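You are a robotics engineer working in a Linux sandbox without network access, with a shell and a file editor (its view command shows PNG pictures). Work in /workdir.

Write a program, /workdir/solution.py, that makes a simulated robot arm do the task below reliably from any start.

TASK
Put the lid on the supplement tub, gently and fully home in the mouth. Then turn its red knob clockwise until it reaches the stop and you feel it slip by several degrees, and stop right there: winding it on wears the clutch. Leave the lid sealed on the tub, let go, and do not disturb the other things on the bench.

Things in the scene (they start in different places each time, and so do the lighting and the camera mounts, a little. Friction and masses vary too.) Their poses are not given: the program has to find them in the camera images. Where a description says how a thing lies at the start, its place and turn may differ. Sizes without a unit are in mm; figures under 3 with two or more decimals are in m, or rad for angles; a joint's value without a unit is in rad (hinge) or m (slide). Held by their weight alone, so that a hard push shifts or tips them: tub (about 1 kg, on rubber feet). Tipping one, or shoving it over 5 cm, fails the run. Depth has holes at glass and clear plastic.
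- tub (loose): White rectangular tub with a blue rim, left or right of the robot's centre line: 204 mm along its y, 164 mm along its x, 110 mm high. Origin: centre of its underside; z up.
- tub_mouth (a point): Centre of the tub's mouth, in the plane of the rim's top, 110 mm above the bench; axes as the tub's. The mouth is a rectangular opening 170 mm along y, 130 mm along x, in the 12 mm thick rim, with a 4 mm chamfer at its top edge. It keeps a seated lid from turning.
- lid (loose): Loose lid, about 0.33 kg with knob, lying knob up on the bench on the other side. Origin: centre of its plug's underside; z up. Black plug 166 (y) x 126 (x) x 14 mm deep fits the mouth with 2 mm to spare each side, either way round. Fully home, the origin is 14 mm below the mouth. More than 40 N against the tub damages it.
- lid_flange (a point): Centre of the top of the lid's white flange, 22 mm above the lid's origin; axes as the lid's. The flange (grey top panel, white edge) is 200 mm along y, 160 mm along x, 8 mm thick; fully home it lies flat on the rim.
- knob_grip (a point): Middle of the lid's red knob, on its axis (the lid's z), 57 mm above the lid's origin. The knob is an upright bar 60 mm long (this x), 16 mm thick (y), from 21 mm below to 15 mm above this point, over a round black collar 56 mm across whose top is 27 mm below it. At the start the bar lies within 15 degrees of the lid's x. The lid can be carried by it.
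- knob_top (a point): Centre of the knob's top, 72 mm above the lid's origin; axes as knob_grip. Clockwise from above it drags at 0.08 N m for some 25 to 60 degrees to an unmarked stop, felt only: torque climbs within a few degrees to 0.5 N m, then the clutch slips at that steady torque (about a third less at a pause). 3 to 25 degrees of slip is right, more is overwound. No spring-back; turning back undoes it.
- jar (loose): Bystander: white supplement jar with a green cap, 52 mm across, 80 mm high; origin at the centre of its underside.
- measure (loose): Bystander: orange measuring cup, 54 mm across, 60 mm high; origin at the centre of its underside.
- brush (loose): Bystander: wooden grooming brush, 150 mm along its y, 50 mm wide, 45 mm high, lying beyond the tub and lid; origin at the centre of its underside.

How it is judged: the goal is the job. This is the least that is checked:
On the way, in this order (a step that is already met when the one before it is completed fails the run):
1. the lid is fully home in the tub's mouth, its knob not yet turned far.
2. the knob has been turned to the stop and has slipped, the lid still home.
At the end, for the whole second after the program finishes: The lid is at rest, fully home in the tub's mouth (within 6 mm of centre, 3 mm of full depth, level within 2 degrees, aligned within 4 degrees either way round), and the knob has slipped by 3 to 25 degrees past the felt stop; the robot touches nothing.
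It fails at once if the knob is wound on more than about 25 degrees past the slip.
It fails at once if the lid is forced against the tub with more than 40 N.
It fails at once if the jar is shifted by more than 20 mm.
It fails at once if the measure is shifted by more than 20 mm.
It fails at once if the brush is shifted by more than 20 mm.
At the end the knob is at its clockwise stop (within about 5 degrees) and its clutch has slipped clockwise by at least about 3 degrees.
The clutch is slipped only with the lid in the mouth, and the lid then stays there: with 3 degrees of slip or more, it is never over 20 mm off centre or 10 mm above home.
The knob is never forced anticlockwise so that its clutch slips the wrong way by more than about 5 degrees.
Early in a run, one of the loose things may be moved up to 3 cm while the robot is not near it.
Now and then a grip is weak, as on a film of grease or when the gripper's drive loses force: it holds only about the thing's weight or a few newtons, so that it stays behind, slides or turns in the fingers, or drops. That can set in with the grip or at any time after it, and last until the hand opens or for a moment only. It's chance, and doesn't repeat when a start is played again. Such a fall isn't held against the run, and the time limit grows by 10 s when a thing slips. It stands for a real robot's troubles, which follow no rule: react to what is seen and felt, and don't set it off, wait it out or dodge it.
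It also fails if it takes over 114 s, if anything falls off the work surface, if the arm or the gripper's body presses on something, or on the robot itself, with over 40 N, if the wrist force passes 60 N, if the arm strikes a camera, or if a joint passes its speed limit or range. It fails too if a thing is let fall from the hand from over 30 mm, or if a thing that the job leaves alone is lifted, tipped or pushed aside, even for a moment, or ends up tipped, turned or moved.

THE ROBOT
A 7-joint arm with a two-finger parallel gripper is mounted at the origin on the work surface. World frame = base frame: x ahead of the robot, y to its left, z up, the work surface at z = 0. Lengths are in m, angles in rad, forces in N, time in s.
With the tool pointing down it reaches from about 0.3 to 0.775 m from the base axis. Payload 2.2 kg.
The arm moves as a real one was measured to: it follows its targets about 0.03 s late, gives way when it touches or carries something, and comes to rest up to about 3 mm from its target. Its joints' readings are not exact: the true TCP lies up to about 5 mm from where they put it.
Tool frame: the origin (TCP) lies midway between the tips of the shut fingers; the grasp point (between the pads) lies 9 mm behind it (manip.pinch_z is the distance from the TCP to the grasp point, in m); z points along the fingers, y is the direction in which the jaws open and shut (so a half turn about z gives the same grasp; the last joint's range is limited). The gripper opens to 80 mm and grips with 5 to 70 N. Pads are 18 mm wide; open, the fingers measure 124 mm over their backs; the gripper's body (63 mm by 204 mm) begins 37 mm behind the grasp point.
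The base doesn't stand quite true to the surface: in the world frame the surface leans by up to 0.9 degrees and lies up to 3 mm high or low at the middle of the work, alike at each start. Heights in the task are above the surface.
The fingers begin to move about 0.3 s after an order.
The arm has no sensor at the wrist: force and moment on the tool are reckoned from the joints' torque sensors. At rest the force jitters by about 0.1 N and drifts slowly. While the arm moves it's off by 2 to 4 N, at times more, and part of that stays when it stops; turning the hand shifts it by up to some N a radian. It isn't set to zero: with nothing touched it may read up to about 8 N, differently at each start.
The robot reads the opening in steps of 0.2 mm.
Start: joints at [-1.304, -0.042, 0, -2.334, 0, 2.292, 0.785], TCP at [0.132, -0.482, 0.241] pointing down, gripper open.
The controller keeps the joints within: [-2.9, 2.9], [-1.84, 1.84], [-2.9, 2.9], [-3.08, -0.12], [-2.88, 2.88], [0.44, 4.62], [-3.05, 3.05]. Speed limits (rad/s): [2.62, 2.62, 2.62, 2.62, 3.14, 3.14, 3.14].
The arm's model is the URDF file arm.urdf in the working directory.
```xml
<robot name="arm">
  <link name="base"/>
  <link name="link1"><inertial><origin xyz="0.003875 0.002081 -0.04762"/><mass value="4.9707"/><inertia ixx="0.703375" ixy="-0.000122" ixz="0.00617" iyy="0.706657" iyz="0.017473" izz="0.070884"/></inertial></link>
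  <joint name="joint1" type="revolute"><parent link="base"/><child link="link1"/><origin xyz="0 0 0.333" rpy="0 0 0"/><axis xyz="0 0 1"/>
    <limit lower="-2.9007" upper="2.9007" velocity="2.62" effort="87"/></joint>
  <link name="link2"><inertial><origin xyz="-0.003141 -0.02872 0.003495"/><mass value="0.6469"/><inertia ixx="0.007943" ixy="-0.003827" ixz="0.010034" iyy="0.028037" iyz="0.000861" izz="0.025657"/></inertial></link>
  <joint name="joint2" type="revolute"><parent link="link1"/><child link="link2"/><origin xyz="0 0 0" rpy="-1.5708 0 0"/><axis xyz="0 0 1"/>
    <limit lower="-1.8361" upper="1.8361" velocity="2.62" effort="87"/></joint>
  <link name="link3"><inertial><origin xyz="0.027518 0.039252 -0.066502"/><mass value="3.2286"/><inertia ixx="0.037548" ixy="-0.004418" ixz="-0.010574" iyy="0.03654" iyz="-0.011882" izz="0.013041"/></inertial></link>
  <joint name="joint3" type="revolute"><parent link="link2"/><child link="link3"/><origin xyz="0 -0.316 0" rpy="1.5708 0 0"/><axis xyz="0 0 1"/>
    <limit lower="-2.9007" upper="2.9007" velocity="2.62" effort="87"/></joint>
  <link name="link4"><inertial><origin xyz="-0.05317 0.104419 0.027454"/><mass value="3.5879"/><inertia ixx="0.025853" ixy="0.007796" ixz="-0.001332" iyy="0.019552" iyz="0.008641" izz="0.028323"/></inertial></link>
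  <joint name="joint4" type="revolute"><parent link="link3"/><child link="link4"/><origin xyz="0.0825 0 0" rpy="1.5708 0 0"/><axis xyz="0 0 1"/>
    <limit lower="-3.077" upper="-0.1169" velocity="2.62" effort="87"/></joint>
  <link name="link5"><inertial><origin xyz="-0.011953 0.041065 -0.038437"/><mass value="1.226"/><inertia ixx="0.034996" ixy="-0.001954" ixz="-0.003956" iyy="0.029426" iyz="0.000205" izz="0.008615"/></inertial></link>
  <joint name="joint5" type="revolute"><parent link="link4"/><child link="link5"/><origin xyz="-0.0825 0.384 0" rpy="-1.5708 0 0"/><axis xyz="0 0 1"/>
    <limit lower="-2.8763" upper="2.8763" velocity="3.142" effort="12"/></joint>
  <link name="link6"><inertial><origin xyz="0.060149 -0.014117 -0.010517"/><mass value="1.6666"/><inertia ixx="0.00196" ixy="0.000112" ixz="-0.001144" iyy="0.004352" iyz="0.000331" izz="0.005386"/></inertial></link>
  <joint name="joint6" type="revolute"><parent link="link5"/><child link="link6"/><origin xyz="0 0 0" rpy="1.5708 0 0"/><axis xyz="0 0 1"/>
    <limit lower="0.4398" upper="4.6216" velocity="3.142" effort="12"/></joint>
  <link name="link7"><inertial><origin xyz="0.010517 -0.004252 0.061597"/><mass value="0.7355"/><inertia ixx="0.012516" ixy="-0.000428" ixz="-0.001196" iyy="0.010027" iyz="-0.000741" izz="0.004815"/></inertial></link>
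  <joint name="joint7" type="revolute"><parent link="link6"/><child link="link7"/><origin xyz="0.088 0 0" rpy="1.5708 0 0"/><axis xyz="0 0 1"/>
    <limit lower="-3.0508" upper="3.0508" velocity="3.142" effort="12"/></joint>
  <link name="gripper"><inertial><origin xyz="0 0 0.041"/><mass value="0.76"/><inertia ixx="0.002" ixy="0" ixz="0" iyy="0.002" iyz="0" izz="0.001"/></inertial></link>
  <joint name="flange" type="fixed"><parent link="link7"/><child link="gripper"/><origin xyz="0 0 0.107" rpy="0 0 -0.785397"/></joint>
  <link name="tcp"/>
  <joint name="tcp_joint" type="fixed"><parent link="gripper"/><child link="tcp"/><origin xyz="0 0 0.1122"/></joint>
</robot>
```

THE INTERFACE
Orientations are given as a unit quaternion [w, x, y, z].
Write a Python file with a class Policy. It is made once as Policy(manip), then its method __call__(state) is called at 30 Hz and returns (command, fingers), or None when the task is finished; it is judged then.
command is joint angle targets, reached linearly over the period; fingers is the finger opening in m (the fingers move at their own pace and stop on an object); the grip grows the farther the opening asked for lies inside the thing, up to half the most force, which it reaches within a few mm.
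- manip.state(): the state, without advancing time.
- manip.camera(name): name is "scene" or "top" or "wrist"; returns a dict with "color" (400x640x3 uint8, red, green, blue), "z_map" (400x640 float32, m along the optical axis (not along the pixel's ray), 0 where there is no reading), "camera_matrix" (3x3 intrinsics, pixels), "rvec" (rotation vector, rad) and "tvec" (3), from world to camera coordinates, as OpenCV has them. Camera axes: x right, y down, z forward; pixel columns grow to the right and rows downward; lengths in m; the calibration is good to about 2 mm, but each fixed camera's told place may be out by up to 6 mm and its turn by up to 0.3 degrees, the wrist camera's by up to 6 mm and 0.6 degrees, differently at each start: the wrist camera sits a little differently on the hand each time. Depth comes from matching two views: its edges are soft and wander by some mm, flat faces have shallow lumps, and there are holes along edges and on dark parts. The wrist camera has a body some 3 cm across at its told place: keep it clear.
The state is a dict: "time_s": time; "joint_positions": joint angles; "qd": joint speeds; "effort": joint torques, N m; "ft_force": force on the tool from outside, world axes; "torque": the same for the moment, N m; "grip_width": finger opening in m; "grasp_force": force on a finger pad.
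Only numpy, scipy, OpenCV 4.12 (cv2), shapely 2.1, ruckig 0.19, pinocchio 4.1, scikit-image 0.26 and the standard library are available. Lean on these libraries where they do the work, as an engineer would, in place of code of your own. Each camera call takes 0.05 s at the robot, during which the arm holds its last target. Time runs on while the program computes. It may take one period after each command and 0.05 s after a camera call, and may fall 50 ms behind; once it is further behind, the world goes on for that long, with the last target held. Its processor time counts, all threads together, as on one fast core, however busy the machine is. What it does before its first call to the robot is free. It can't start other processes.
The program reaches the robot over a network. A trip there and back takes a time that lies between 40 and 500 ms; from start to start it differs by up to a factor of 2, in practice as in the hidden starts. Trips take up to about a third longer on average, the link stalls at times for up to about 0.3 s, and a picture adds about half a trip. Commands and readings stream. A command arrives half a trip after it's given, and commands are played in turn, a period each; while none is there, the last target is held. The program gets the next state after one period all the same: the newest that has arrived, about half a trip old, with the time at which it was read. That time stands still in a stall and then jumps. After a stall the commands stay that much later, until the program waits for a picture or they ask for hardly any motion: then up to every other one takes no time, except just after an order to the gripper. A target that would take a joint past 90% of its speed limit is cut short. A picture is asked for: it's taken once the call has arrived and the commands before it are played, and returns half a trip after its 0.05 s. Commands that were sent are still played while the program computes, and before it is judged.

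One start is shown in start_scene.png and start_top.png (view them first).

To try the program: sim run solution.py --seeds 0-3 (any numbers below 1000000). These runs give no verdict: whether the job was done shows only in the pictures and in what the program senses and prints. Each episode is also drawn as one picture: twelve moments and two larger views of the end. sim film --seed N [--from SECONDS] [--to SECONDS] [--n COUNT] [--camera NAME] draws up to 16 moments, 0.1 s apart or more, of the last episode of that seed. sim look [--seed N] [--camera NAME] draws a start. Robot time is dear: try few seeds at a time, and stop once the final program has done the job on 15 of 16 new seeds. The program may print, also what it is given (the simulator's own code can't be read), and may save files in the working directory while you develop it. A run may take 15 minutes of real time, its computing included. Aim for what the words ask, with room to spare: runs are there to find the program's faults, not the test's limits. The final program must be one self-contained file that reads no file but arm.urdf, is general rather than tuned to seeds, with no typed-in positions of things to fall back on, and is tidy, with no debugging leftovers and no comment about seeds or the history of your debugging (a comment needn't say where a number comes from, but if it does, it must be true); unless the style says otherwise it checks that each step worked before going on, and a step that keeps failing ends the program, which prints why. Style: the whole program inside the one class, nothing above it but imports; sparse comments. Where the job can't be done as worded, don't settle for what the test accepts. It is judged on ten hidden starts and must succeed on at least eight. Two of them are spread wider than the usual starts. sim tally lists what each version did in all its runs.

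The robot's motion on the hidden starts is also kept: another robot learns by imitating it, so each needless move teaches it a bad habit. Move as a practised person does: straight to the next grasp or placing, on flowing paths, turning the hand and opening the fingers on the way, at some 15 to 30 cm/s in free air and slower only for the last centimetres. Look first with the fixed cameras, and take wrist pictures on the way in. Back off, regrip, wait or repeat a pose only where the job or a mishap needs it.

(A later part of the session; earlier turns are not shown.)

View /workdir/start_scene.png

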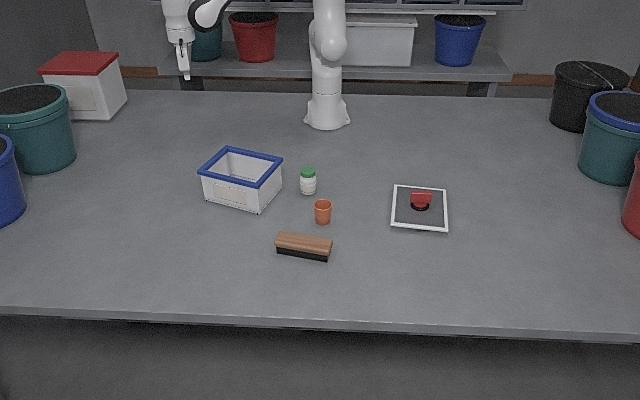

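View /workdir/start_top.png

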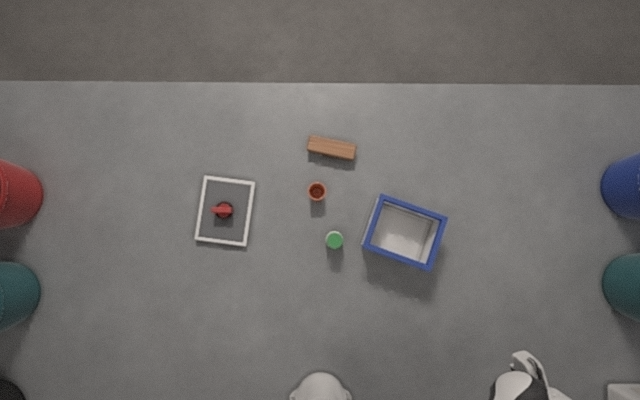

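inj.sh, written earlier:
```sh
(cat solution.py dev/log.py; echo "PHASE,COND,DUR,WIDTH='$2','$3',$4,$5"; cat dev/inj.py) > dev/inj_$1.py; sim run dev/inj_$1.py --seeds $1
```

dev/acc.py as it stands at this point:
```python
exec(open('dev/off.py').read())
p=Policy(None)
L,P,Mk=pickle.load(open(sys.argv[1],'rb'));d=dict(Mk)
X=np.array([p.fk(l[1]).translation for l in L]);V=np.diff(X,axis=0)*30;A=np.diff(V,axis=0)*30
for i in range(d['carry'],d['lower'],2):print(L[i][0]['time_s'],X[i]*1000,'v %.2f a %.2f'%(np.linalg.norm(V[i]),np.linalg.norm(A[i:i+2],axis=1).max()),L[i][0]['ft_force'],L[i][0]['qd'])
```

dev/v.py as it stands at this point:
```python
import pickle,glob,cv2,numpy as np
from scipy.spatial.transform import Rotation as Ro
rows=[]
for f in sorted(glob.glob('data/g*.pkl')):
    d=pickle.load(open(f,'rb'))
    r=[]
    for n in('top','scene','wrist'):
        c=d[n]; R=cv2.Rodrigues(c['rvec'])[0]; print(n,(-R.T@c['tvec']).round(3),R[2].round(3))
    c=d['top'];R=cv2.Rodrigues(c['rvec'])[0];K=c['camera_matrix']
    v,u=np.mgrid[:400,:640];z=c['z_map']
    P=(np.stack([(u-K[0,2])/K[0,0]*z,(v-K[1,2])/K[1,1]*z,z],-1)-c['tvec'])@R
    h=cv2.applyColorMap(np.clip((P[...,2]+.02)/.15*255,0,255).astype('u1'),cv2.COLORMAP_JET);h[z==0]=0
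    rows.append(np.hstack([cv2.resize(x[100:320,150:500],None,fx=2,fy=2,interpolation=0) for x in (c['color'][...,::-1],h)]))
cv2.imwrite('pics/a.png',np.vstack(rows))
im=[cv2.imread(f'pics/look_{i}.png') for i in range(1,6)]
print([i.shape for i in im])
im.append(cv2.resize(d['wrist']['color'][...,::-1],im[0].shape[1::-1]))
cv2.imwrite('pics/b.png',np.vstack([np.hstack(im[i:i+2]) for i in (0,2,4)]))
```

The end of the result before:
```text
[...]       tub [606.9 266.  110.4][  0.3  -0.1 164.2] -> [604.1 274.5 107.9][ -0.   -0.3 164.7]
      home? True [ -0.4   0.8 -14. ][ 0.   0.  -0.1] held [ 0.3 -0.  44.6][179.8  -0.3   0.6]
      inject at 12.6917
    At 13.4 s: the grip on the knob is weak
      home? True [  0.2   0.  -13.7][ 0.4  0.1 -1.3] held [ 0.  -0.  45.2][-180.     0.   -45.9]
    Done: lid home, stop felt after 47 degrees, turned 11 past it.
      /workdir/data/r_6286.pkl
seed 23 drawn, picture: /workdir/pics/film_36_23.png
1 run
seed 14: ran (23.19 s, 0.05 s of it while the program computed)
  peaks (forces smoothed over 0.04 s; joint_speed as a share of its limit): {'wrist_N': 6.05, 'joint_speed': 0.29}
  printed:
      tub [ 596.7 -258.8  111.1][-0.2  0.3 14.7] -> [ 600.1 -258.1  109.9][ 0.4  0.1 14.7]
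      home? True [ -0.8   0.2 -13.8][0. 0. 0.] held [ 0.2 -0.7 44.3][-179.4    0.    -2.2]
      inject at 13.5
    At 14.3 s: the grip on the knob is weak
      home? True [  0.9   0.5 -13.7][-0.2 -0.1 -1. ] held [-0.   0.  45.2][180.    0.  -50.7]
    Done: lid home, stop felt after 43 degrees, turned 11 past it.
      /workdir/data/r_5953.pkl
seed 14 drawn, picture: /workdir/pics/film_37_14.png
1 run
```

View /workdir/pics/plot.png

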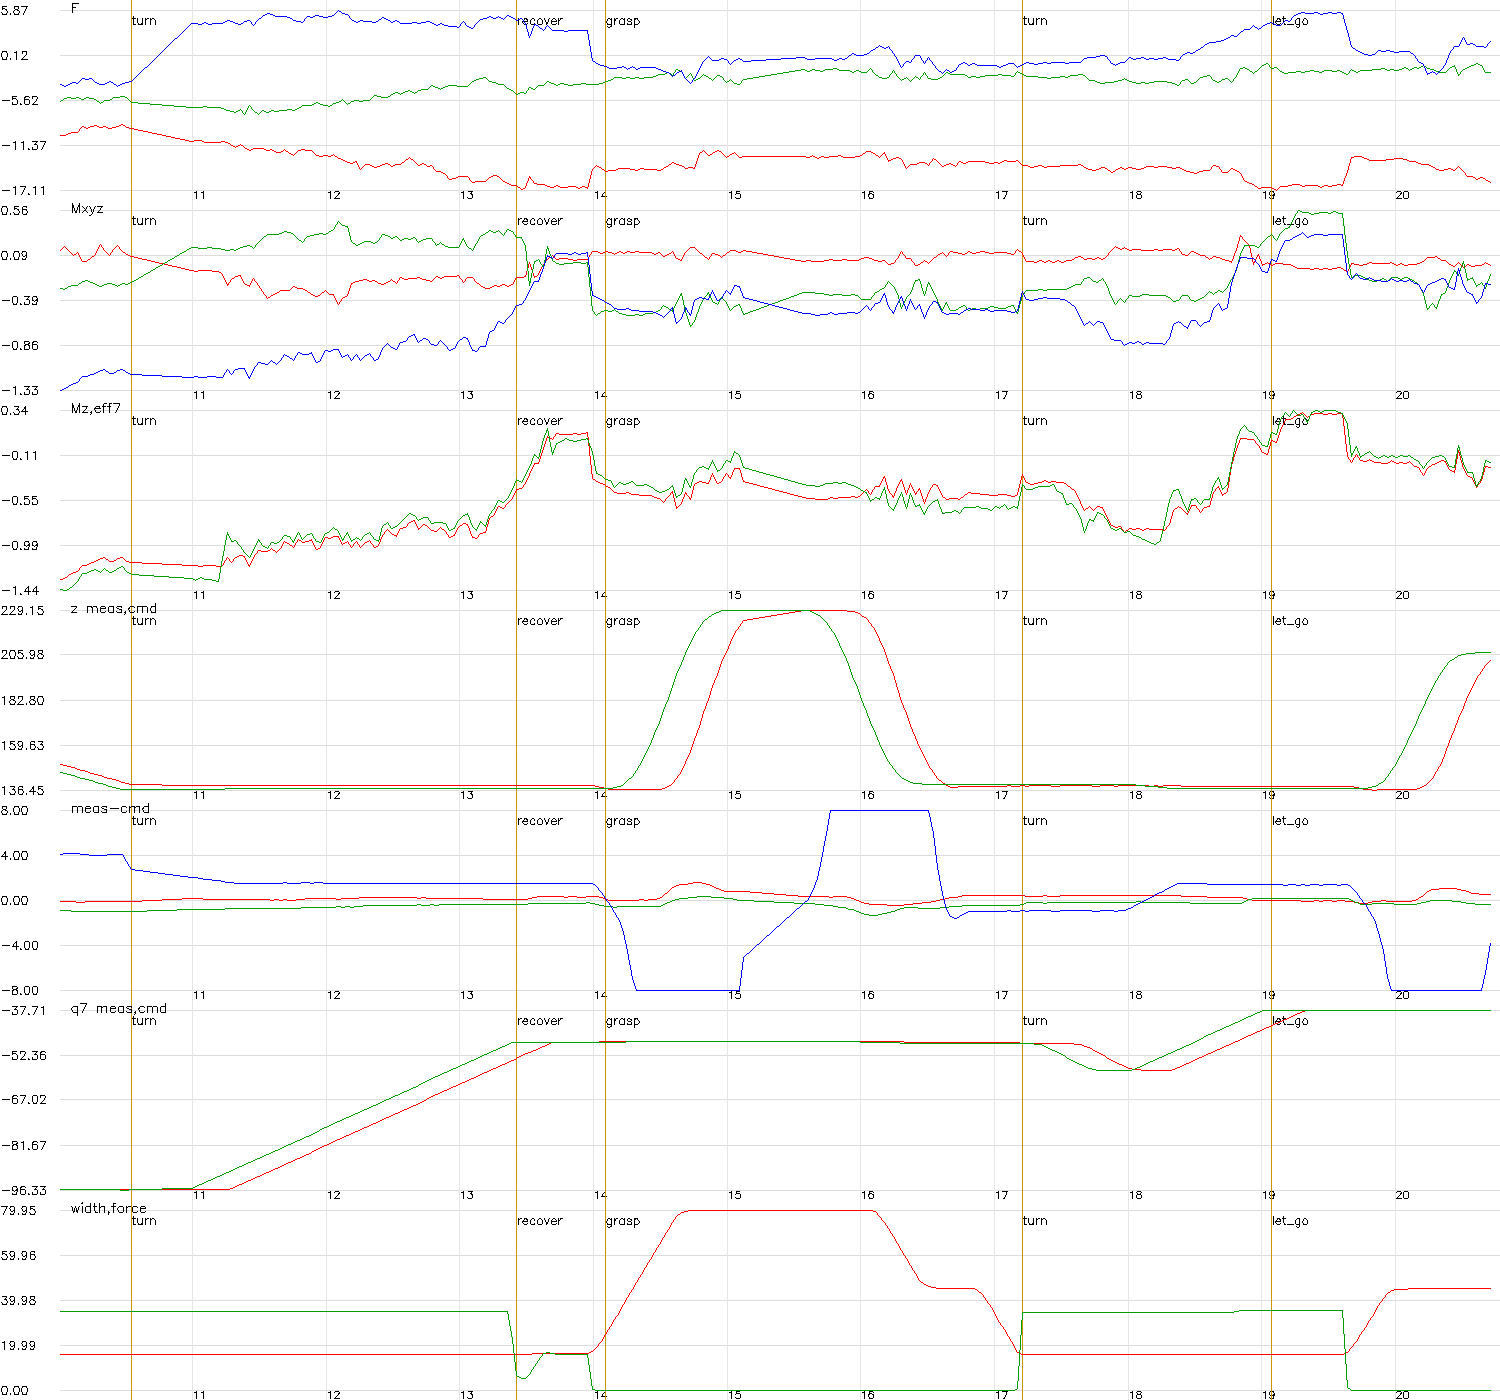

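```bash
cd /workdir; cat > dev/kin.py <<'E'
exec(open('dev/off.py').read())
rng=np.random.default_rng(1);bad=0;vm=0;clr=1;tt=[];n=0
for k in range(400):
    p=Policy(M());p.q=np.array([-1.304,-0.042,0,-2.334,0,2.292,0.785]);p.target=p.fk(p.q);p.bench=p.pose()
    s=rng.choice([-1,1]);a=np.array([rng.uniform(.3,.76),s*rng.uniform(.04,.4)]);b=np.array([rng.uniform(.32,.74),-s*rng.uniform(.06,.38)])
    if max(np.hypot(*a),np.hypot(*b))>.775 or np.linalg.norm(a-b)<.27:continue
    n+=1
    p.lid=p.pose(*a,0,rng.uniform(-3,3));p.bar=rng.uniform(-.3,.3);p.tub=p.pose(*b,.11,rng.uniform(-1,1));p.state={'grip_width':.016}
    Q=[p.q];ph='ap'
    try:
        g=p.choose_grasp()
        for _ in p.approach(g):
            Q.append(p.q);x=p.tub.actInv(p.target.translation)
            if abs(x[0])<.145 and abs(x[1])<.165:clr=min(clr,x[2])
        g2=p.choose_grasp();assert abs(p.wrist_angle(g2)-p.q[6])<.1
        for _ in p.move(g,[g.act(-.05*p.UP)],speed=.2):Q.append(p.q)
        p.held=g.actInv(p.lid);ph='carry'
        for _ in p.carry(.055,.026):Q.append(p.q)
        h=p.home_pose(p.held,p.q[6]);ph='low'
        for _ in p.move(h):Q.append(p.q)
        ph='turn'
        for t in np.radians(np.arange(0,89,1)):p.command(h*p.pose(yaw=t))
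        for _ in p.move(p.target*p.pose(z=-.07),speed=.2):pass
        vm=max(vm,np.abs(np.diff(Q,axis=0)).max()*30);tt.append(len(Q)/30)
    except (p.Failure,AssertionError) as e:bad+=1;print(ph,repr(e),a,b,p.q)
print(n,bad,vm,clr,np.mean(tt),max(tt))
E
python dev/kin.py; sed -n 1,345p solution.py; awk 'length>120' solution.py
```

```text
325 0 1.8164373136740863 0.05372411019935629 7.805538461538462 10.066666666666666
import cv2
import numpy as np
import pinocchio as pin
from ruckig import ControlInterface, InputParameter, Ruckig, Trajectory
from scipy.interpolate import PchipInterpolator
from scipy.ndimage import map_coordinates
from scipy.optimize import least_squares
from shapely import MultiPoint


class Policy:
    """Carries the lid by its knob into the tub's mouth, then turns the knob until the clutch has slipped."""

    DT = 1 / 30
    UP = np.array([0.0, 0.0, 1.0])
    RIM_Z, RIM_HALF, RIM_THICK = 0.110, (0.082, 0.102), 0.012
    PLUG_DEPTH, FLANGE_Z, FLANGE_HALF, PANEL_HALF = 0.014, 0.022, (0.080, 0.100), (0.070, 0.090)
    KNOB_TOP, BAR_THICK, GRASP_Z = 0.072, 0.016, 0.054
    BYSTANDER_Z, PAD = 0.080, 0.018
    OPEN, AJAR, SHUT = 0.080, 0.045, 0.0
    TURN_RATE, SLIP, LEAD, LONGEST_TURN = np.radians([20, 11, 15, 88])
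    TRIES = 5

    class Failure(Exception):
        """The job cannot go on."""

    class Mishap(Exception):
        """The lid has to be found and gripped again."""

    def __init__(self, manip):
        cv2.setNumThreads(1)
        self.manip = manip
        self.model = pin.buildModelFromUrdf("arm.urdf")
        self.data = self.model.createData()
        self.tcp = self.model.getFrameId("tcp")
        self.rng = np.random.default_rng(0)
        self.state = self.q = self.target = None
        self.fingers, self.snug = self.OPEN, self.BAR_THICK
        self.bench = self.tub = self.lid = self.bar = self.held = None
        self.mount_shift = None
        self.seated = False
        self.start_yaw = self.stop_angle = None
        self.steps = self.job()

    def __call__(self, state):
        self.state = state
        if self.q is None:
            self.q = np.array(state["joint_positions"], float)
            self.target = self.fk(self.q)
        try:
            next(self.steps)
        except StopIteration:
            return None
        except self.Failure as why:
            print(f"Giving up: {why}")
            return None
        return self.q.copy(), self.fingers

    # The job

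    def job(self):
        self.survey()
        for _ in range(self.TRIES):
            try:
                yield from self.grasp()
                if not self.seated:
                    yield from self.seat()
                yield from self.turn()
                slip = yield from self.let_go()
                print(f"Done: lid home, stop felt after {np.degrees(self.stop_angle):.0f} degrees, "
                      f"turned {np.degrees(slip):.0f} past it.")
                return
            except self.Mishap as why:
                print(f"At {self.state['time_s']:.1f} s: {why}")
                yield from self.recover()
        raise self.Failure(f"still not done after {self.TRIES} grips")

    def survey(self):
        for name in ("top", "scene", "top"):
            pic = self.picture(name)
            if self.bench is None:
                self.bench = self.find_bench(pic)
            if self.tub is None:
                self.tub = self.find_tub(pic)
            if self.lid is None:
                self.lid, self.bar = self.find_lid(pic)
            if self.tub is not None and self.lid is not None:
                return
        raise self.Failure("the fixed cameras do not show both the tub and the lid")

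    def update_tub(self, pic):
        tub = self.find_tub(pic, self.tub)
        if tub is not None:
            self.tub = tub
        return tub is not None

    def approach(self, grip):
        over = grip * self.pose(z=-0.09)
        lift = max(0.0, self.lid.translation[2] + self.KNOB_TOP + 0.01 - self.target.translation[2]) * self.UP
        here, there = self.target.translation + lift, over.translation
        via = np.r_[(here + there)[:2] / 2, max(here[2], there[2])]
        if np.linalg.norm(there - here) > 0.3:
            via[:2] *= max(1.0, 0.42 / np.hypot(*via[:2]))
        yield from self.move(over, [via], lift=lift)

    def grasp(self):
        yield from self.approach(self.choose_grasp())
        lid, bar = self.find_lid((yield from self.wrist_picture()))
        if lid is None:
            raise self.Mishap("the wrist camera does not show the lid")
        self.lid, self.bar = self.levelled(lid) if self.tilt(lid) < np.radians(2) else lid, bar
        self.seated = self.start_yaw is not None or self.is_home(lid)
        grip = self.choose_grasp()
        if abs(self.wrist_angle(grip) - self.q[6]) > 0.6:
            yield from self.approach(grip)
        self.fingers, self.snug = self.AJAR, self.BAR_THICK + 0.001
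        yield from self.move(grip, [grip.act(-0.05 * self.UP)], speed=0.2, shut_early=0.2)
        if not self.seated:
            self.update_tub(self.picture("top"))
        if not (yield from self.wait_for(self.firm_grip, 1.5)):
            raise self.Mishap("no firm grip on the knob")
        self.held = grip.actInv(self.lid)

    def choose_grasp(self):
        """Of the two ways round to grip the bar, the one that needs the least turning of the wrist."""
        options = []
        for flip in (0, np.pi):
            down = pin.SE3(np.diag([1.0, -1.0, -1.0]), np.zeros(3))
            grip = self.lid * self.pose(z=self.GRASP_Z - self.manip.pinch_z, yaw=self.bar + flip) * down
            angle = self.wrist_angle(grip)
            if not self.reachable(grip):
                continue
            cost = abs(angle - self.q[6]) + 10 * max(0.0, abs(angle) - 2.5)
            if not self.seated:
                cost += 1.5 * abs(self.wrist_angle(self.home_pose(grip.actInv(self.lid), angle)) - angle)
            elif self.start_yaw is None and angle + self.LONGEST_TURN > 2.95:
                cost += 10
            options.append((cost, grip))
        if not options:
            raise self.Failure("the knob is out of reach")
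        return min(options, key=lambda option: option[0])[1]

    def home_pose(self, held, wrist):
        """The hand's pose with the lid home, the way round that leaves the wrist room for the knob's turn."""
        poses = [self.tub * self.pose(z=-self.PLUG_DEPTH, yaw=flip) * held.inverse() for flip in (0, np.pi)]
        poses = [p for p in poses if -2.85 < self.wrist_angle(p) < 2.95 - self.LONGEST_TURN]
        return min(poses, key=lambda p: abs(self.wrist_angle(p) - wrist))

    def seat(self):
        for attempt in range(3):
            yield from self.carry(height=0.055 + 0.02 * attempt, offset=0.026 + 0.005 * attempt)
            pic = yield from self.wrist_picture()
            self.check_held(pic)
            if not self.update_tub(pic):
                print("The wrist camera does not show the rim.")
                self.update_tub(self.picture("scene"))
                continue
            yield from self.lower(self.home_pose(self.held, self.q[6]))
            self.check_held((yield from self.wrist_picture()))
            self.seated = self.is_home(self.lid)
            if self.seated:
                if np.linalg.norm(self.held.act(self.GRASP_Z * self.UP) + self.manip.pinch_z * self.UP) > 0.009:
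                    raise self.Mishap("the knob has shifted in the fingers")
                return
            print("The lid did not go home.")
            if not self.firm_grip():
                raise self.Mishap("the grip is too weak to lift the lid again")
        raise self.Failure("the lid does not go home in the mouth")

    def carry(self, height, offset):
        """Bring the lid over the mouth, set off just enough for the wrist camera to see the rim past it."""
        home = self.home_pose(self.held, self.q[6])
        side = self.tub.rotation[:, 0] * np.sign(self.tub.rotation[:, 0] @ home.rotation[:, 0])
        hover = pin.SE3(home.rotation, home.translation + height * self.UP - offset * side)
        flange = self.corners(self.target * self.held * self.pose(z=self.PLUG_DEPTH), self.FLANGE_HALF)
        rim = self.corners(self.tub, self.RIM_HALF)
        gap = MultiPoint(flange[:, :2]).convex_hull.distance(MultiPoint(rim[:, :2]).convex_hull)
        across = (hover.translation - self.target.translation) * [1, 1, 0]
        distance = np.linalg.norm(across)
        obstacle = self.BYSTANDER_Z if gap > 0.06 else self.RIM_Z
        lift = max(0.0, obstacle + self.PLUG_DEPTH + 0.008 - flange[:, 2].min()) * self.UP
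        if gap < 0.008 and flange[:, 2].max() < self.RIM_Z:
            # A lid that has fallen against the tub comes out from under the rim.
            lift -= 0.2 * lift[2] * across / distance
        clear = self.target.translation + lift
        crest = np.r_[clear[:2], max(clear[2], hover.translation[2]) + 0.09 * distance]
        yield from self.move(hover, [crest, crest + 0.3 * across], lift=lift, alarm=self.empty)
        if self.empty():
            raise self.Mishap("the lid slipped out of the fingers")

    def check_held(self, pic):
        lid, _ = self.find_lid(pic)
        if self.empty() or lid is None:
            raise self.Mishap("the lid is no longer in the hand")
        held = self.hand().actInv(lid)
        if np.linalg.norm(held.act(self.GRASP_Z * self.UP)) > 0.045:
            raise self.Mishap("the lid has fallen from the hand")
        self.lid, self.held = lid, held

    def lower(self, home):
        """Lower the lid until it rests on something, never far ahead of where the arm was last read."""
        unloaded = self.state["ft_force"][2]
        height, speed = self.PLUG_DEPTH + 0.009, 0.02
        above = lambda z: pin.SE3(home.rotation, home.translation + z * self.tub.rotation[:, 2])
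        yield from self.move(above(height), [above(height + 0.015).translation], speed=0.12, end_speed=speed)
        for _ in range(round(4 / self.DT)):
            sensed = (self.hand().translation - home.translation)[2]
            push = self.state["ft_force"][2] - unloaded
            if sensed < 0.02 and push > 11 or height < -0.002 and sensed < 0.003:
                return
            lead = min(sensed, self.PLUG_DEPTH) - height
            speed = max(0.0, min(0.02, speed + 0.004, 3 * (0.010 - lead), 8 * (height + 0.004)))
            height -= speed * self.DT
            self.command(above(height))
            yield

    def turn(self):
        """Turn the knob clockwise about its own axis, at a steady rate, to the stop and a little past."""
        if self.start_yaw is None:
            self.start_yaw = self.yaw(self.target)
        axis = self.plane((self.hand() * self.held).translation, self.bench.rotation[:, 2])
        if self.turned(self.target) > np.radians(15):
            # After a regrip the knob may be at its stop already: ease it back, to feel the stop afresh.
            yield from self.move(axis * self.pose(yaw=np.radians(9)) * axis.actInv(self.target))
            yield from self.wait_for(lambda: self.turned(self.hand()) < self.turned(self.target) + np.radians(1), 2)
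        start, self.snug = self.target, min(self.snug, self.state["grip_width"])
        ease = (self.hand().translation - start.translation)[2] - 0.0015
        first = angle = self.turned(start)
        rate, acceleration, record = 0.0, 2.6, {}
        for step in range(round(15 / self.DT)):
            state, sensed = self.state, self.turned(self.hand())
            if not self.firm_grip():
                raise self.Mishap("the grip on the knob is weak")
            if self.stop_angle is None and sensed > first + np.radians(1.7):
                lag = self.TURN_RATE * state["time_s"] - state["joint_positions"][6]
                record[state["time_s"]] = (sensed, state["torque"][2], lag, state["grasp_force"])
                self.stop_angle = self.felt_stop(np.array(list(record.values())))
            if self.stop_angle is None:
                if sensed > self.LONGEST_TURN - np.radians(3):
                    raise self.Failure("no stop was felt in the knob's travel")
                goal = min(sensed + self.LEAD, self.LONGEST_TURN)
            else:
                goal = self.stop_angle + self.SLIP
                if angle >= goal:
                    return
            braking = np.sqrt(2 * acceleration * max(0.0, goal - angle))
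            rate = min(self.TURN_RATE, rate + acceleration * self.DT, braking)
            angle += rate * self.DT
            lift = ease * min(1.0, (step + 1) / 12)
            self.command(axis * self.pose(z=lift, yaw=first - angle) * axis.actInv(start))
            yield
        raise self.Failure("the hand does not follow the turn")

    def turned(self, hand):
        return self.wrap(self.start_yaw - self.yaw(hand) - np.pi / 4, np.pi) + np.pi / 4

    @staticmethod
    def felt_stop(record):
        """The angle at which the load stepped up, or None.

        The torque's zero wanders as the wrist turns, so two of three signs must agree: the torque rises,
        the wrist gives a little, the bar pries at the pads.
        """
        angle = record[:, 0]
        earlier = np.nonzero(angle < max(angle[-1] - np.radians(6), angle[0] + np.radians(1.5)))[0][-4:]
        since = record[earlier[-1]:]
        torque, give, pry = (since[:, 1:] - np.median(record[earlier, 1:], 0)).T
        loaded = np.sum([torque > 0.25, (give > 0.0025) & (give < 0.01), pry > 0.07], 0) >= 2
        if len(since) < 3 or not loaded[-2:].all():
            return None
        onset = 1 + loaded[1:].argmax()
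        return since[onset - 1:onset + 1, 0].mean()

    def let_go(self):
        """Open, feeling the clutch's load fall away as proof of the slip, then back off and check the lid."""
        gripped = yield from self.release(self.AJAR)
        slip = self.turned(self.fk(gripped[-1]["joint_positions"])) - self.stop_angle
        if slip < 0.65 * self.SLIP:
            raise self.Mishap("the grip gave way in the slip")
        if np.median([state["torque"][2] for state in gripped[-5:]]) - self.state["torque"][2] < 0.2:
            self.stop_angle = None
            raise self.Mishap("the knob was not yet at its stop")
        yield from self.move(self.target * self.pose(z=-0.07), speed=0.2)
        lid, _ = self.find_lid((yield from self.wrist_picture()))
        if lid is None or not self.is_home(lid):
            raise self.Failure("the knob is turned, but the lid is not seen to be home")
        return slip

    def release(self, opening):
        """Open the fingers; gives the states read while they still gripped."""
        self.fingers, gripped = opening, []
        for _ in range(round(3 / self.DT)):
            if self.firm_grip():
                gripped.append(self.state)
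            elif self.state["grip_width"] > self.BAR_THICK + 0.006 and self.state["grasp_force"] < 0.5:
                return gripped
            yield
        raise self.Failure("the fingers do not open")

    def recover(self):
        """Open the hand and find the lid again."""
        yield from self.release(self.OPEN)
        if self.seated:
            self.bar = self.yaw(self.lid.actInv(self.target))
            return
        for stepped_back in (False, True):
            for name in ("wrist", "top", "scene"):
                pic = (yield from self.wrist_picture()) if name == "wrist" else self.picture(name)
                lid, _ = self.find_lid(pic)
                if lid is not None:
                    self.lid = lid
                    return
            if not stepped_back:
                x, y, _ = self.target.translation
                back = np.r_[np.array([x, y]) * 0.35 / np.hypot(x, y), 0.36]
                yield from self.move(pin.SE3(self.target.rotation, back), [np.array([x, y, 0.33])])
        raise self.Failure("the lid is not to be seen lying knob up")

    def firm_grip(self):
        width = self.state["grip_width"]
        return self.state["grasp_force"] > 15 and self.BAR_THICK - 0.0015 < width < self.snug + 0.0011

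    def empty(self):
        return self.state["grip_width"] < self.BAR_THICK - 0.005

    def is_home(self, lid):
        seat = self.tub.actInv(lid)
        x, y, z = seat.translation
        return (np.hypot(x, y) < 0.006 and abs(z + self.PLUG_DEPTH) < 0.003
                and seat.rotation[2, 2] > np.cos(np.radians(2)) and abs(self.wrap(self.yaw(seat), np.pi)) < np.radians(4))

    # Motion

    def command(self, frame):
        q = self.ik(frame, self.q)
        if not self.within_limits(q) or np.abs(q - self.q).max() > 2.2 * self.DT:
            raise self.Failure("the path leaves the arm's reach")
        self.target, self.q = frame, q

    def wait_for(self, condition, seconds):
        for _ in range(round(seconds / self.DT)):
            if condition():
                return True
            yield
        return False
                and seat.rotation[2, 2] > np.cos(np.radians(2)) and abs(self.wrap(self.yaw(seat), np.pi)) < np.radians(4))
            fit = least_squares(lambda x: design @ x - found, np.zeros(3), lambda x: design, loss="soft_l1", f_scale=0.5)
```

```bash
cd /workdir; python - <<'E'
s=open('solution.py').read()
def rep(a,b):
    global s
    assert s.count(a)==1,(a,s.count(a)); s=s.replace(a,b)
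rep("""        lid, _ = self.find_lid(pic)
        if self.empty() or lid is None:
            raise self.Mishap("the lid is no longer in the hand")
        held = self.hand().actInv(lid)
        if np.linalg.norm(held.act(self.GRASP_Z * self.UP)) > 0.045:
            raise self.Mishap("the lid has fallen from the hand")
        self.lid, self.held = lid, held
""","""        \"\"\"Measure how the lid sits in the hand; unseen but still gripped, it is taken to sit as before.\"\"\"
        if self.empty():
            raise self.Mishap("the lid is no longer in the hand")
        lid, _ = self.find_lid(pic)
        if lid is not None:
            self.held = self.hand().actInv(lid)
        self.lid = self.hand() * self.held
        if self.grip_shift() > 0.04:
            raise self.Mishap("the lid has fallen from the hand")

    def grip_shift(self):
        return np.linalg.norm(self.held.act(self.GRASP_Z * self.UP) + self.manip.pinch_z * self.UP)
""")
rep("if np.linalg.norm(self.held.act(self.GRASP_Z * self.UP) + self.manip.pinch_z * self.UP) > 0.009:","if self.grip_shift() > 0.009:")
rep("""        yield from self.move(above(height), [above(height + 0.015).translation], speed=0.12, end_speed=speed)
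""","""        via = above(height + 0.015).translation
        yield from self.move(above(height), [via], speed=0.12, end_speed=speed, alarm=self.empty)
""")
rep("if sensed < 0.02 and push > 11 or height < -0.002 and sensed < 0.003:","if self.empty() or push > 11 or (height < -0.002 and sensed < 0.003):")
rep("np.abs(q - self.q).max() > 2.2 * self.DT:","(np.abs(q - self.q) > 0.88 * self.model.velocityLimit * self.DT).any():")
rep("""        return (np.hypot(x, y) < 0.006 and abs(z + self.PLUG_DEPTH) < 0.003
                and seat.rotation[2, 2] > np.cos(np.radians(2)) and abs(self.wrap(self.yaw(seat), np.pi)) < np.radians(4))
""","""        level = seat.rotation[2, 2] > np.cos(np.radians(2))
        aligned = abs(self.wrap(self.yaw(seat), np.pi)) < np.radians(4)
        return level and aligned and np.hypot(x, y) < 0.006 and abs(z + self.PLUG_DEPTH) < 0.003
""")
rep("""lambda x: design, loss="soft_l1", f_scale=0.5)""","""lambda x: design,
                                loss="soft_l1", f_scale=0.5)""")
open('solution.py','w').write(s)
E
python dev/kin.py; sh dev/inj.sh 24 carry 'n>=72' 9 0.019; sim run solution.py --seeds 1000-1007
```

```text
325 0 1.8164373136740863 0.05372411019935629 7.805538461538462 10.066666666666666
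seed 24: ran (27.1 s, 0.06 s of it while the program computed)
  peaks (forces smoothed over 0.04 s; joint_speed as a share of its limit): {'wrist_N': 20.47, 'joint_speed': 0.39}
  printed:
      inject at 8.8417
      tub [ 595.4 -254.2  108.3][-0.1  0.4  0.3] -> [ 601.7 -256.   109.9][0.4 0.1 0.6]
      home? False [-22.7   0.9  -5.1][ 0.1  6.7 -0.7] held [-23.    0.1  65.9][-179.5   -6.8   -6.2]
    The lid did not go home.
      tub [ 601.7 -256.   109.9][0.4 0.1 0.6] -> [ 601.9 -256.   110.1][0.3 0.1 0.8]
      home? True [ -0.3  -0.3 -13.9][ 0.1  0.  -0. ] held [-21.2   0.3  66.9][-179.8   -5.8   -6.4]
    At 16.1 s: the knob has shifted in the fingers
      home? True [ -0.2   0.4 -13.5][ 0.1 -0.  -0. ] held [-21.2   0.3  66.9][-179.8   -5.8   -6.4]
      home? True [  0.3  -0.4 -13.6][-0.2 -0.1 -1.4] held [ 0.   0.  45.2][180.   0.  -7.]
    Done: lid home, stop felt after 37 degrees, turned 11 past it.
      /workdir/data/r_6815.pkl
seed 24 drawn, picture: /workdir/pics/film_38_24.png
1 run
seed 1000: ran (16.97 s, 0.08 s of it while the program computed)
  peaks (forces smoothed over 0.04 s; joint_speed as a share of its limit): {'wrist_N': 5.66, 'joint_speed': 0.31}
  printed:
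    Done: lid home, stop felt after 35 degrees, turned 11 past it.
seed 1001: ran (17.51 s, 0.07 s of it while the program computed)
  peaks (forces smoothed over 0.04 s; joint_speed as a share of its limit): {'wrist_N': 5.97, 'joint_speed': 0.25}
  printed:
    Done: lid home, stop felt after 54 degrees, turned 11 past it.
seed 1002: ran (18.82 s, 0.07 s of it while the program computed)
  peaks (forces smoothed over 0.04 s; joint_speed as a share of its limit): {'wrist_N': 6.47, 'joint_speed': 0.29}
  printed:
    Done: lid home, stop felt after 47 degrees, turned 11 past it.
seed 1003: ran (16.47 s, 0.07 s of it while the program computed)
  peaks (forces smoothed over 0.04 s; joint_speed as a share of its limit): {'wrist_N': 6.19, 'joint_speed': 0.23}
  printed:
    Done: lid home, stop felt after 39 degrees, turned 11 past it.
seed 1004: ran (17.78 s, 0.06 s of it while the program computed)
  peaks (forces smoothed over 0.04 s; joint_speed as a share of its limit): {'wrist_N': 6.42, 'joint_speed': 0.48}
  printed:
    Done: lid home, stop felt after 39 degrees, turned 11 past it.
seed 1005: ran (17.69 s, 0.07 s of it while the program computed)
  peaks (forces smoothed over 0.04 s; joint_speed as a share of its limit): {'wrist_N': 6.63, 'joint_speed': 0.25}
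  printed:
    Done: lid home, stop felt after 49 degrees, turned 11 past it.
seed 1006: ran (17.47 s, 0.06 s of it while the program computed)
  peaks (forces smoothed over 0.04 s; joint_speed as a share of its limit): {'wrist_N': 6.25, 'joint_speed': 0.31}
  printed:
    Done: lid home, stop felt after 46 degrees, turned 11 past it.
seed 1007: ran (18.93 s, 0.07 s of it while the program computed)
  peaks (forces smoothed over 0.04 s; joint_speed as a share of its limit): {'wrist_N': 6.27, 'joint_speed': 0.28}
  printed:
    Done: lid home, stop felt after 58 degrees, turned 11 past it.
seed 1000 drawn, picture: /workdir/pics/film_46_1000.png
seed 1001 drawn, picture: /workdir/pics/film_46_1001.png
seed 1002 drawn, picture: /workdir/pics/film_46_1002.png
seed 1003 drawn, picture: /workdir/pics/film_46_1003.png
seed 1004 drawn, picture: /workdir/pics/film_46_1004.png
seed 1005 drawn, picture: /workdir/pics/film_46_1005.png
seed 1006 drawn, picture: /workdir/pics/film_46_1006.png
seed 1007 drawn, picture: /workdir/pics/film_46_1007.png
8 run
```

```bash
cd /workdir; sim run solution.py --seeds 1008-1015 | grep -v drawn; python - <<'E'
import cv2,glob,numpy as np
t=[]
for s in range(1000,1016):
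    im=cv2.imread(glob.glob(f'pics/film_*_{s}.png')[0])
    a=cv2.resize(im[60:180,70:240],None,fx=1.7,fy=1.7);b=cv2.resize(im[510:630,970:1140],None,fx=1.7,fy=1.7)
    c=cv2.resize(im[675:,:600],(272,a.shape[0]));r=np.hstack([a,b,c]);cv2.putText(r,str(s),(3,15),0,.5,(0,255,255));t.append(r)
cv2.imwrite('pics/a.png',np.vstack([np.hstack(t[i:i+2]) for i in range(0,16,2)]))
E
sim tally | tail -30
```

View /workdir/pics/a.png

```text
seed 1008: ran (17.94 s, 0.07 s of it while the program computed)
  peaks (forces smoothed over 0.04 s; joint_speed as a share of its limit): {'wrist_N': 6.27, 'joint_speed': 0.32}
  printed:
    Done: lid home, stop felt after 48 degrees, turned 11 past it.
seed 1009: ran (18.65 s, 0.07 s of it while the program computed)
  peaks (forces smoothed over 0.04 s; joint_speed as a share of its limit): {'wrist_N': 8.74, 'joint_speed': 0.27}
  printed:
    Done: lid home, stop felt after 54 degrees, turned 11 past it.
seed 1010: ran (16.69 s, 0.07 s of it while the program computed)
  peaks (forces smoothed over 0.04 s; joint_speed as a share of its limit): {'wrist_N': 5.53, 'joint_speed': 0.3}
  printed:
    Done: lid home, stop felt after 41 degrees, turned 11 past it.
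seed 1011: ran (18.87 s, 0.07 s of it while the program computed)
  peaks (forces smoothed over 0.04 s; joint_speed as a share of its limit): {'wrist_N': 7.12, 'joint_speed': 0.32}
  printed:
    Done: lid home, stop felt after 42 degrees, turned 11 past it.
seed 1012: ran (16.8 s, 0.07 s of it while the program computed)
  peaks (forces smoothed over 0.04 s; joint_speed as a share of its limit): {'wrist_N': 5.85, 'joint_speed': 0.53}
  printed:
    Done: lid home, stop felt after 40 degrees, turned 11 past it.
seed 1013: ran (19.22 s, 0.07 s of it while the program computed)
  peaks (forces smoothed over 0.04 s; joint_speed as a share of its limit): {'wrist_N': 7.51, 'joint_speed': 0.23}
  printed:
    Done: lid home, stop felt after 43 degrees, turned 11 past it.
seed 1014: ran (18.01 s, 0.08 s of it while the program computed)
  peaks (forces smoothed over 0.04 s; joint_speed as a share of its limit): {'wrist_N': 6.02, 'joint_speed': 0.33}
  printed:
    Done: lid home, stop felt after 43 degrees, turned 11 past it.
seed 1015: ran (19.69 s, 0.07 s of it while the program computed)
  peaks (forces smoothed over 0.04 s; joint_speed as a share of its limit): {'wrist_N': 8.31, 'joint_speed': 0.56}
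  printed:
    Done: lid home, stop felt after 49 degrees, turned 11 past it.
8 run
versions 1-5: 27 runs
version 6, dev/inj_20.py: 1 runs, on seeds 20; peak wrist force 8 N, highest fall 1 mm, largest shift of a thing to be left alone 0 mm
version 7, dev/inj_21.py: 1 runs, on seeds 21; peak wrist force 6 N, highest fall 124 mm, largest shift of a thing to be left alone 0 mm
version 8, dev/inj_22.py: 1 runs, on seeds 22; peak wrist force 10 N, highest fall 40 mm, largest shift of a thing to be left alone 47 mm
version 9, dev/inj_23.py: 1 runs, on seeds 23; peak wrist force 6 N, highest fall 0 mm, largest shift of a thing to be left alone 0 mm
version 10, dev/inj_23.py: 1 runs, on seeds 23; peak wrist force 6 N, highest fall 0 mm, largest shift of a thing to be left alone 0 mm
version 11, dev/inj_14.py: 1 runs, on seeds 14; peak wrist force 6 N, highest fall 0 mm, largest shift of a thing to be left alone 0 mm
version 12, dev/inj_24.py: 1 runs, on seeds 24; peak wrist force 6 N, highest fall 18 mm, largest shift of a thing to be left alone 0 mm
version 13, dev/inj_25.py: 1 runs, on seeds 25; peak wrist force 6 N, highest fall 0 mm, largest shift of a thing to be left alone 0 mm
version 14, dev/inj_23.py: 1 runs, on seeds 23; peak wrist force 6 N, highest fall 0 mm, largest shift of a thing to be left alone 0 mm
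version 15, dev/inj_14.py: 1 runs, on seeds 14; peak wrist force 6 N, highest fall 0 mm, largest shift of a thing to be left alone 0 mm
version 16, dev/inj_24.py: 1 runs, on seeds 24; peak wrist force 20 N, highest fall 18 mm, largest shift of a thing to be left alone 0 mm
version 17, solution.py as it stands: 16 runs, on seeds 1000-1015; peak wrist force 9 N, highest fall 0 mm, largest shift of a thing to be left alone 0 mm
```

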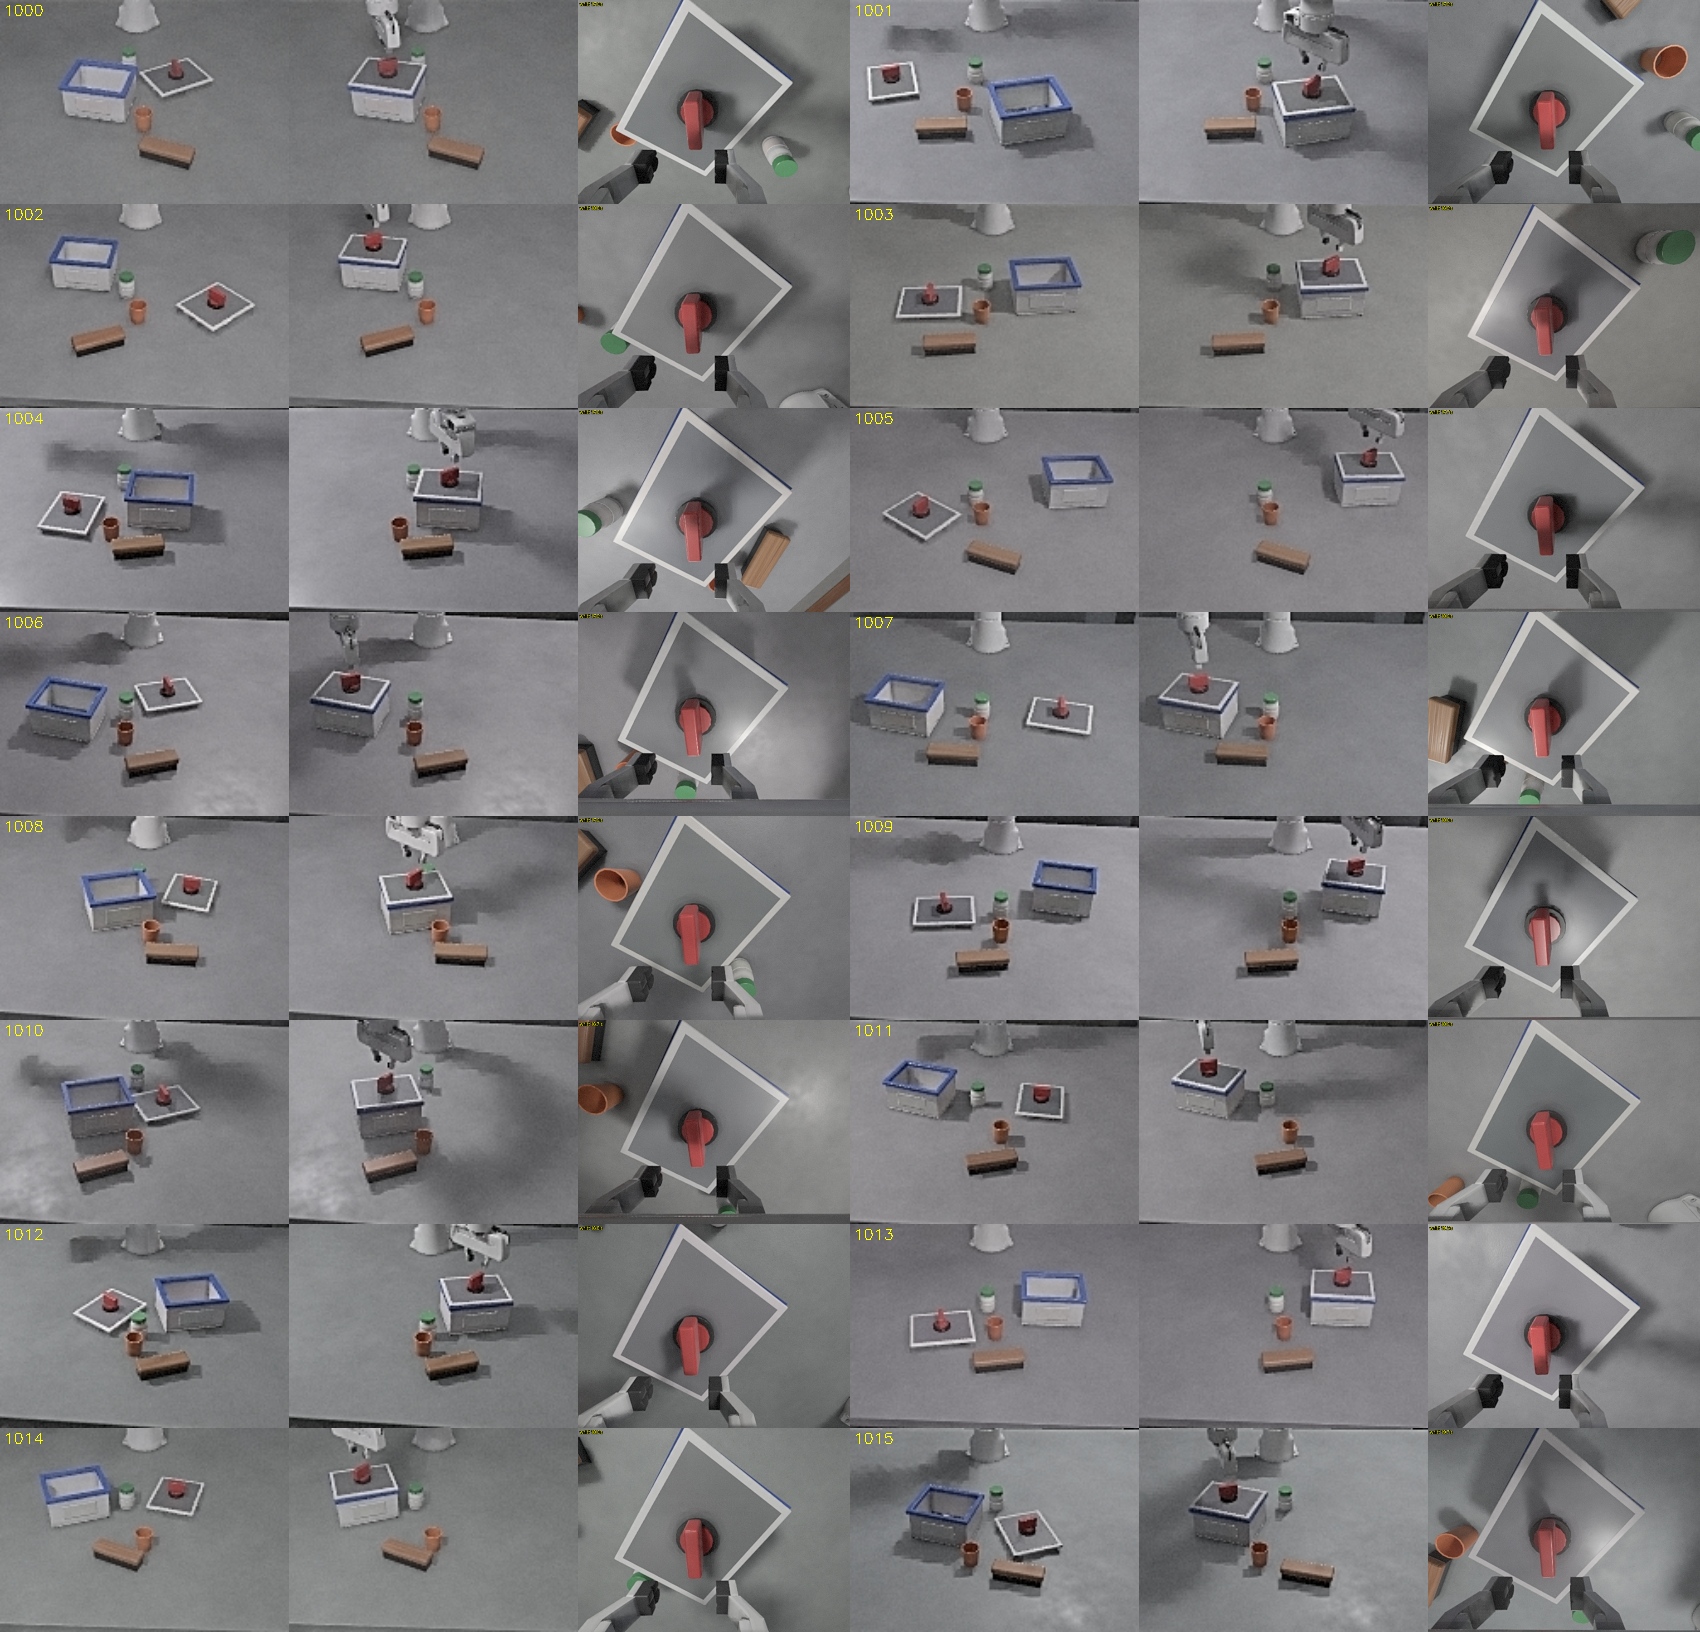

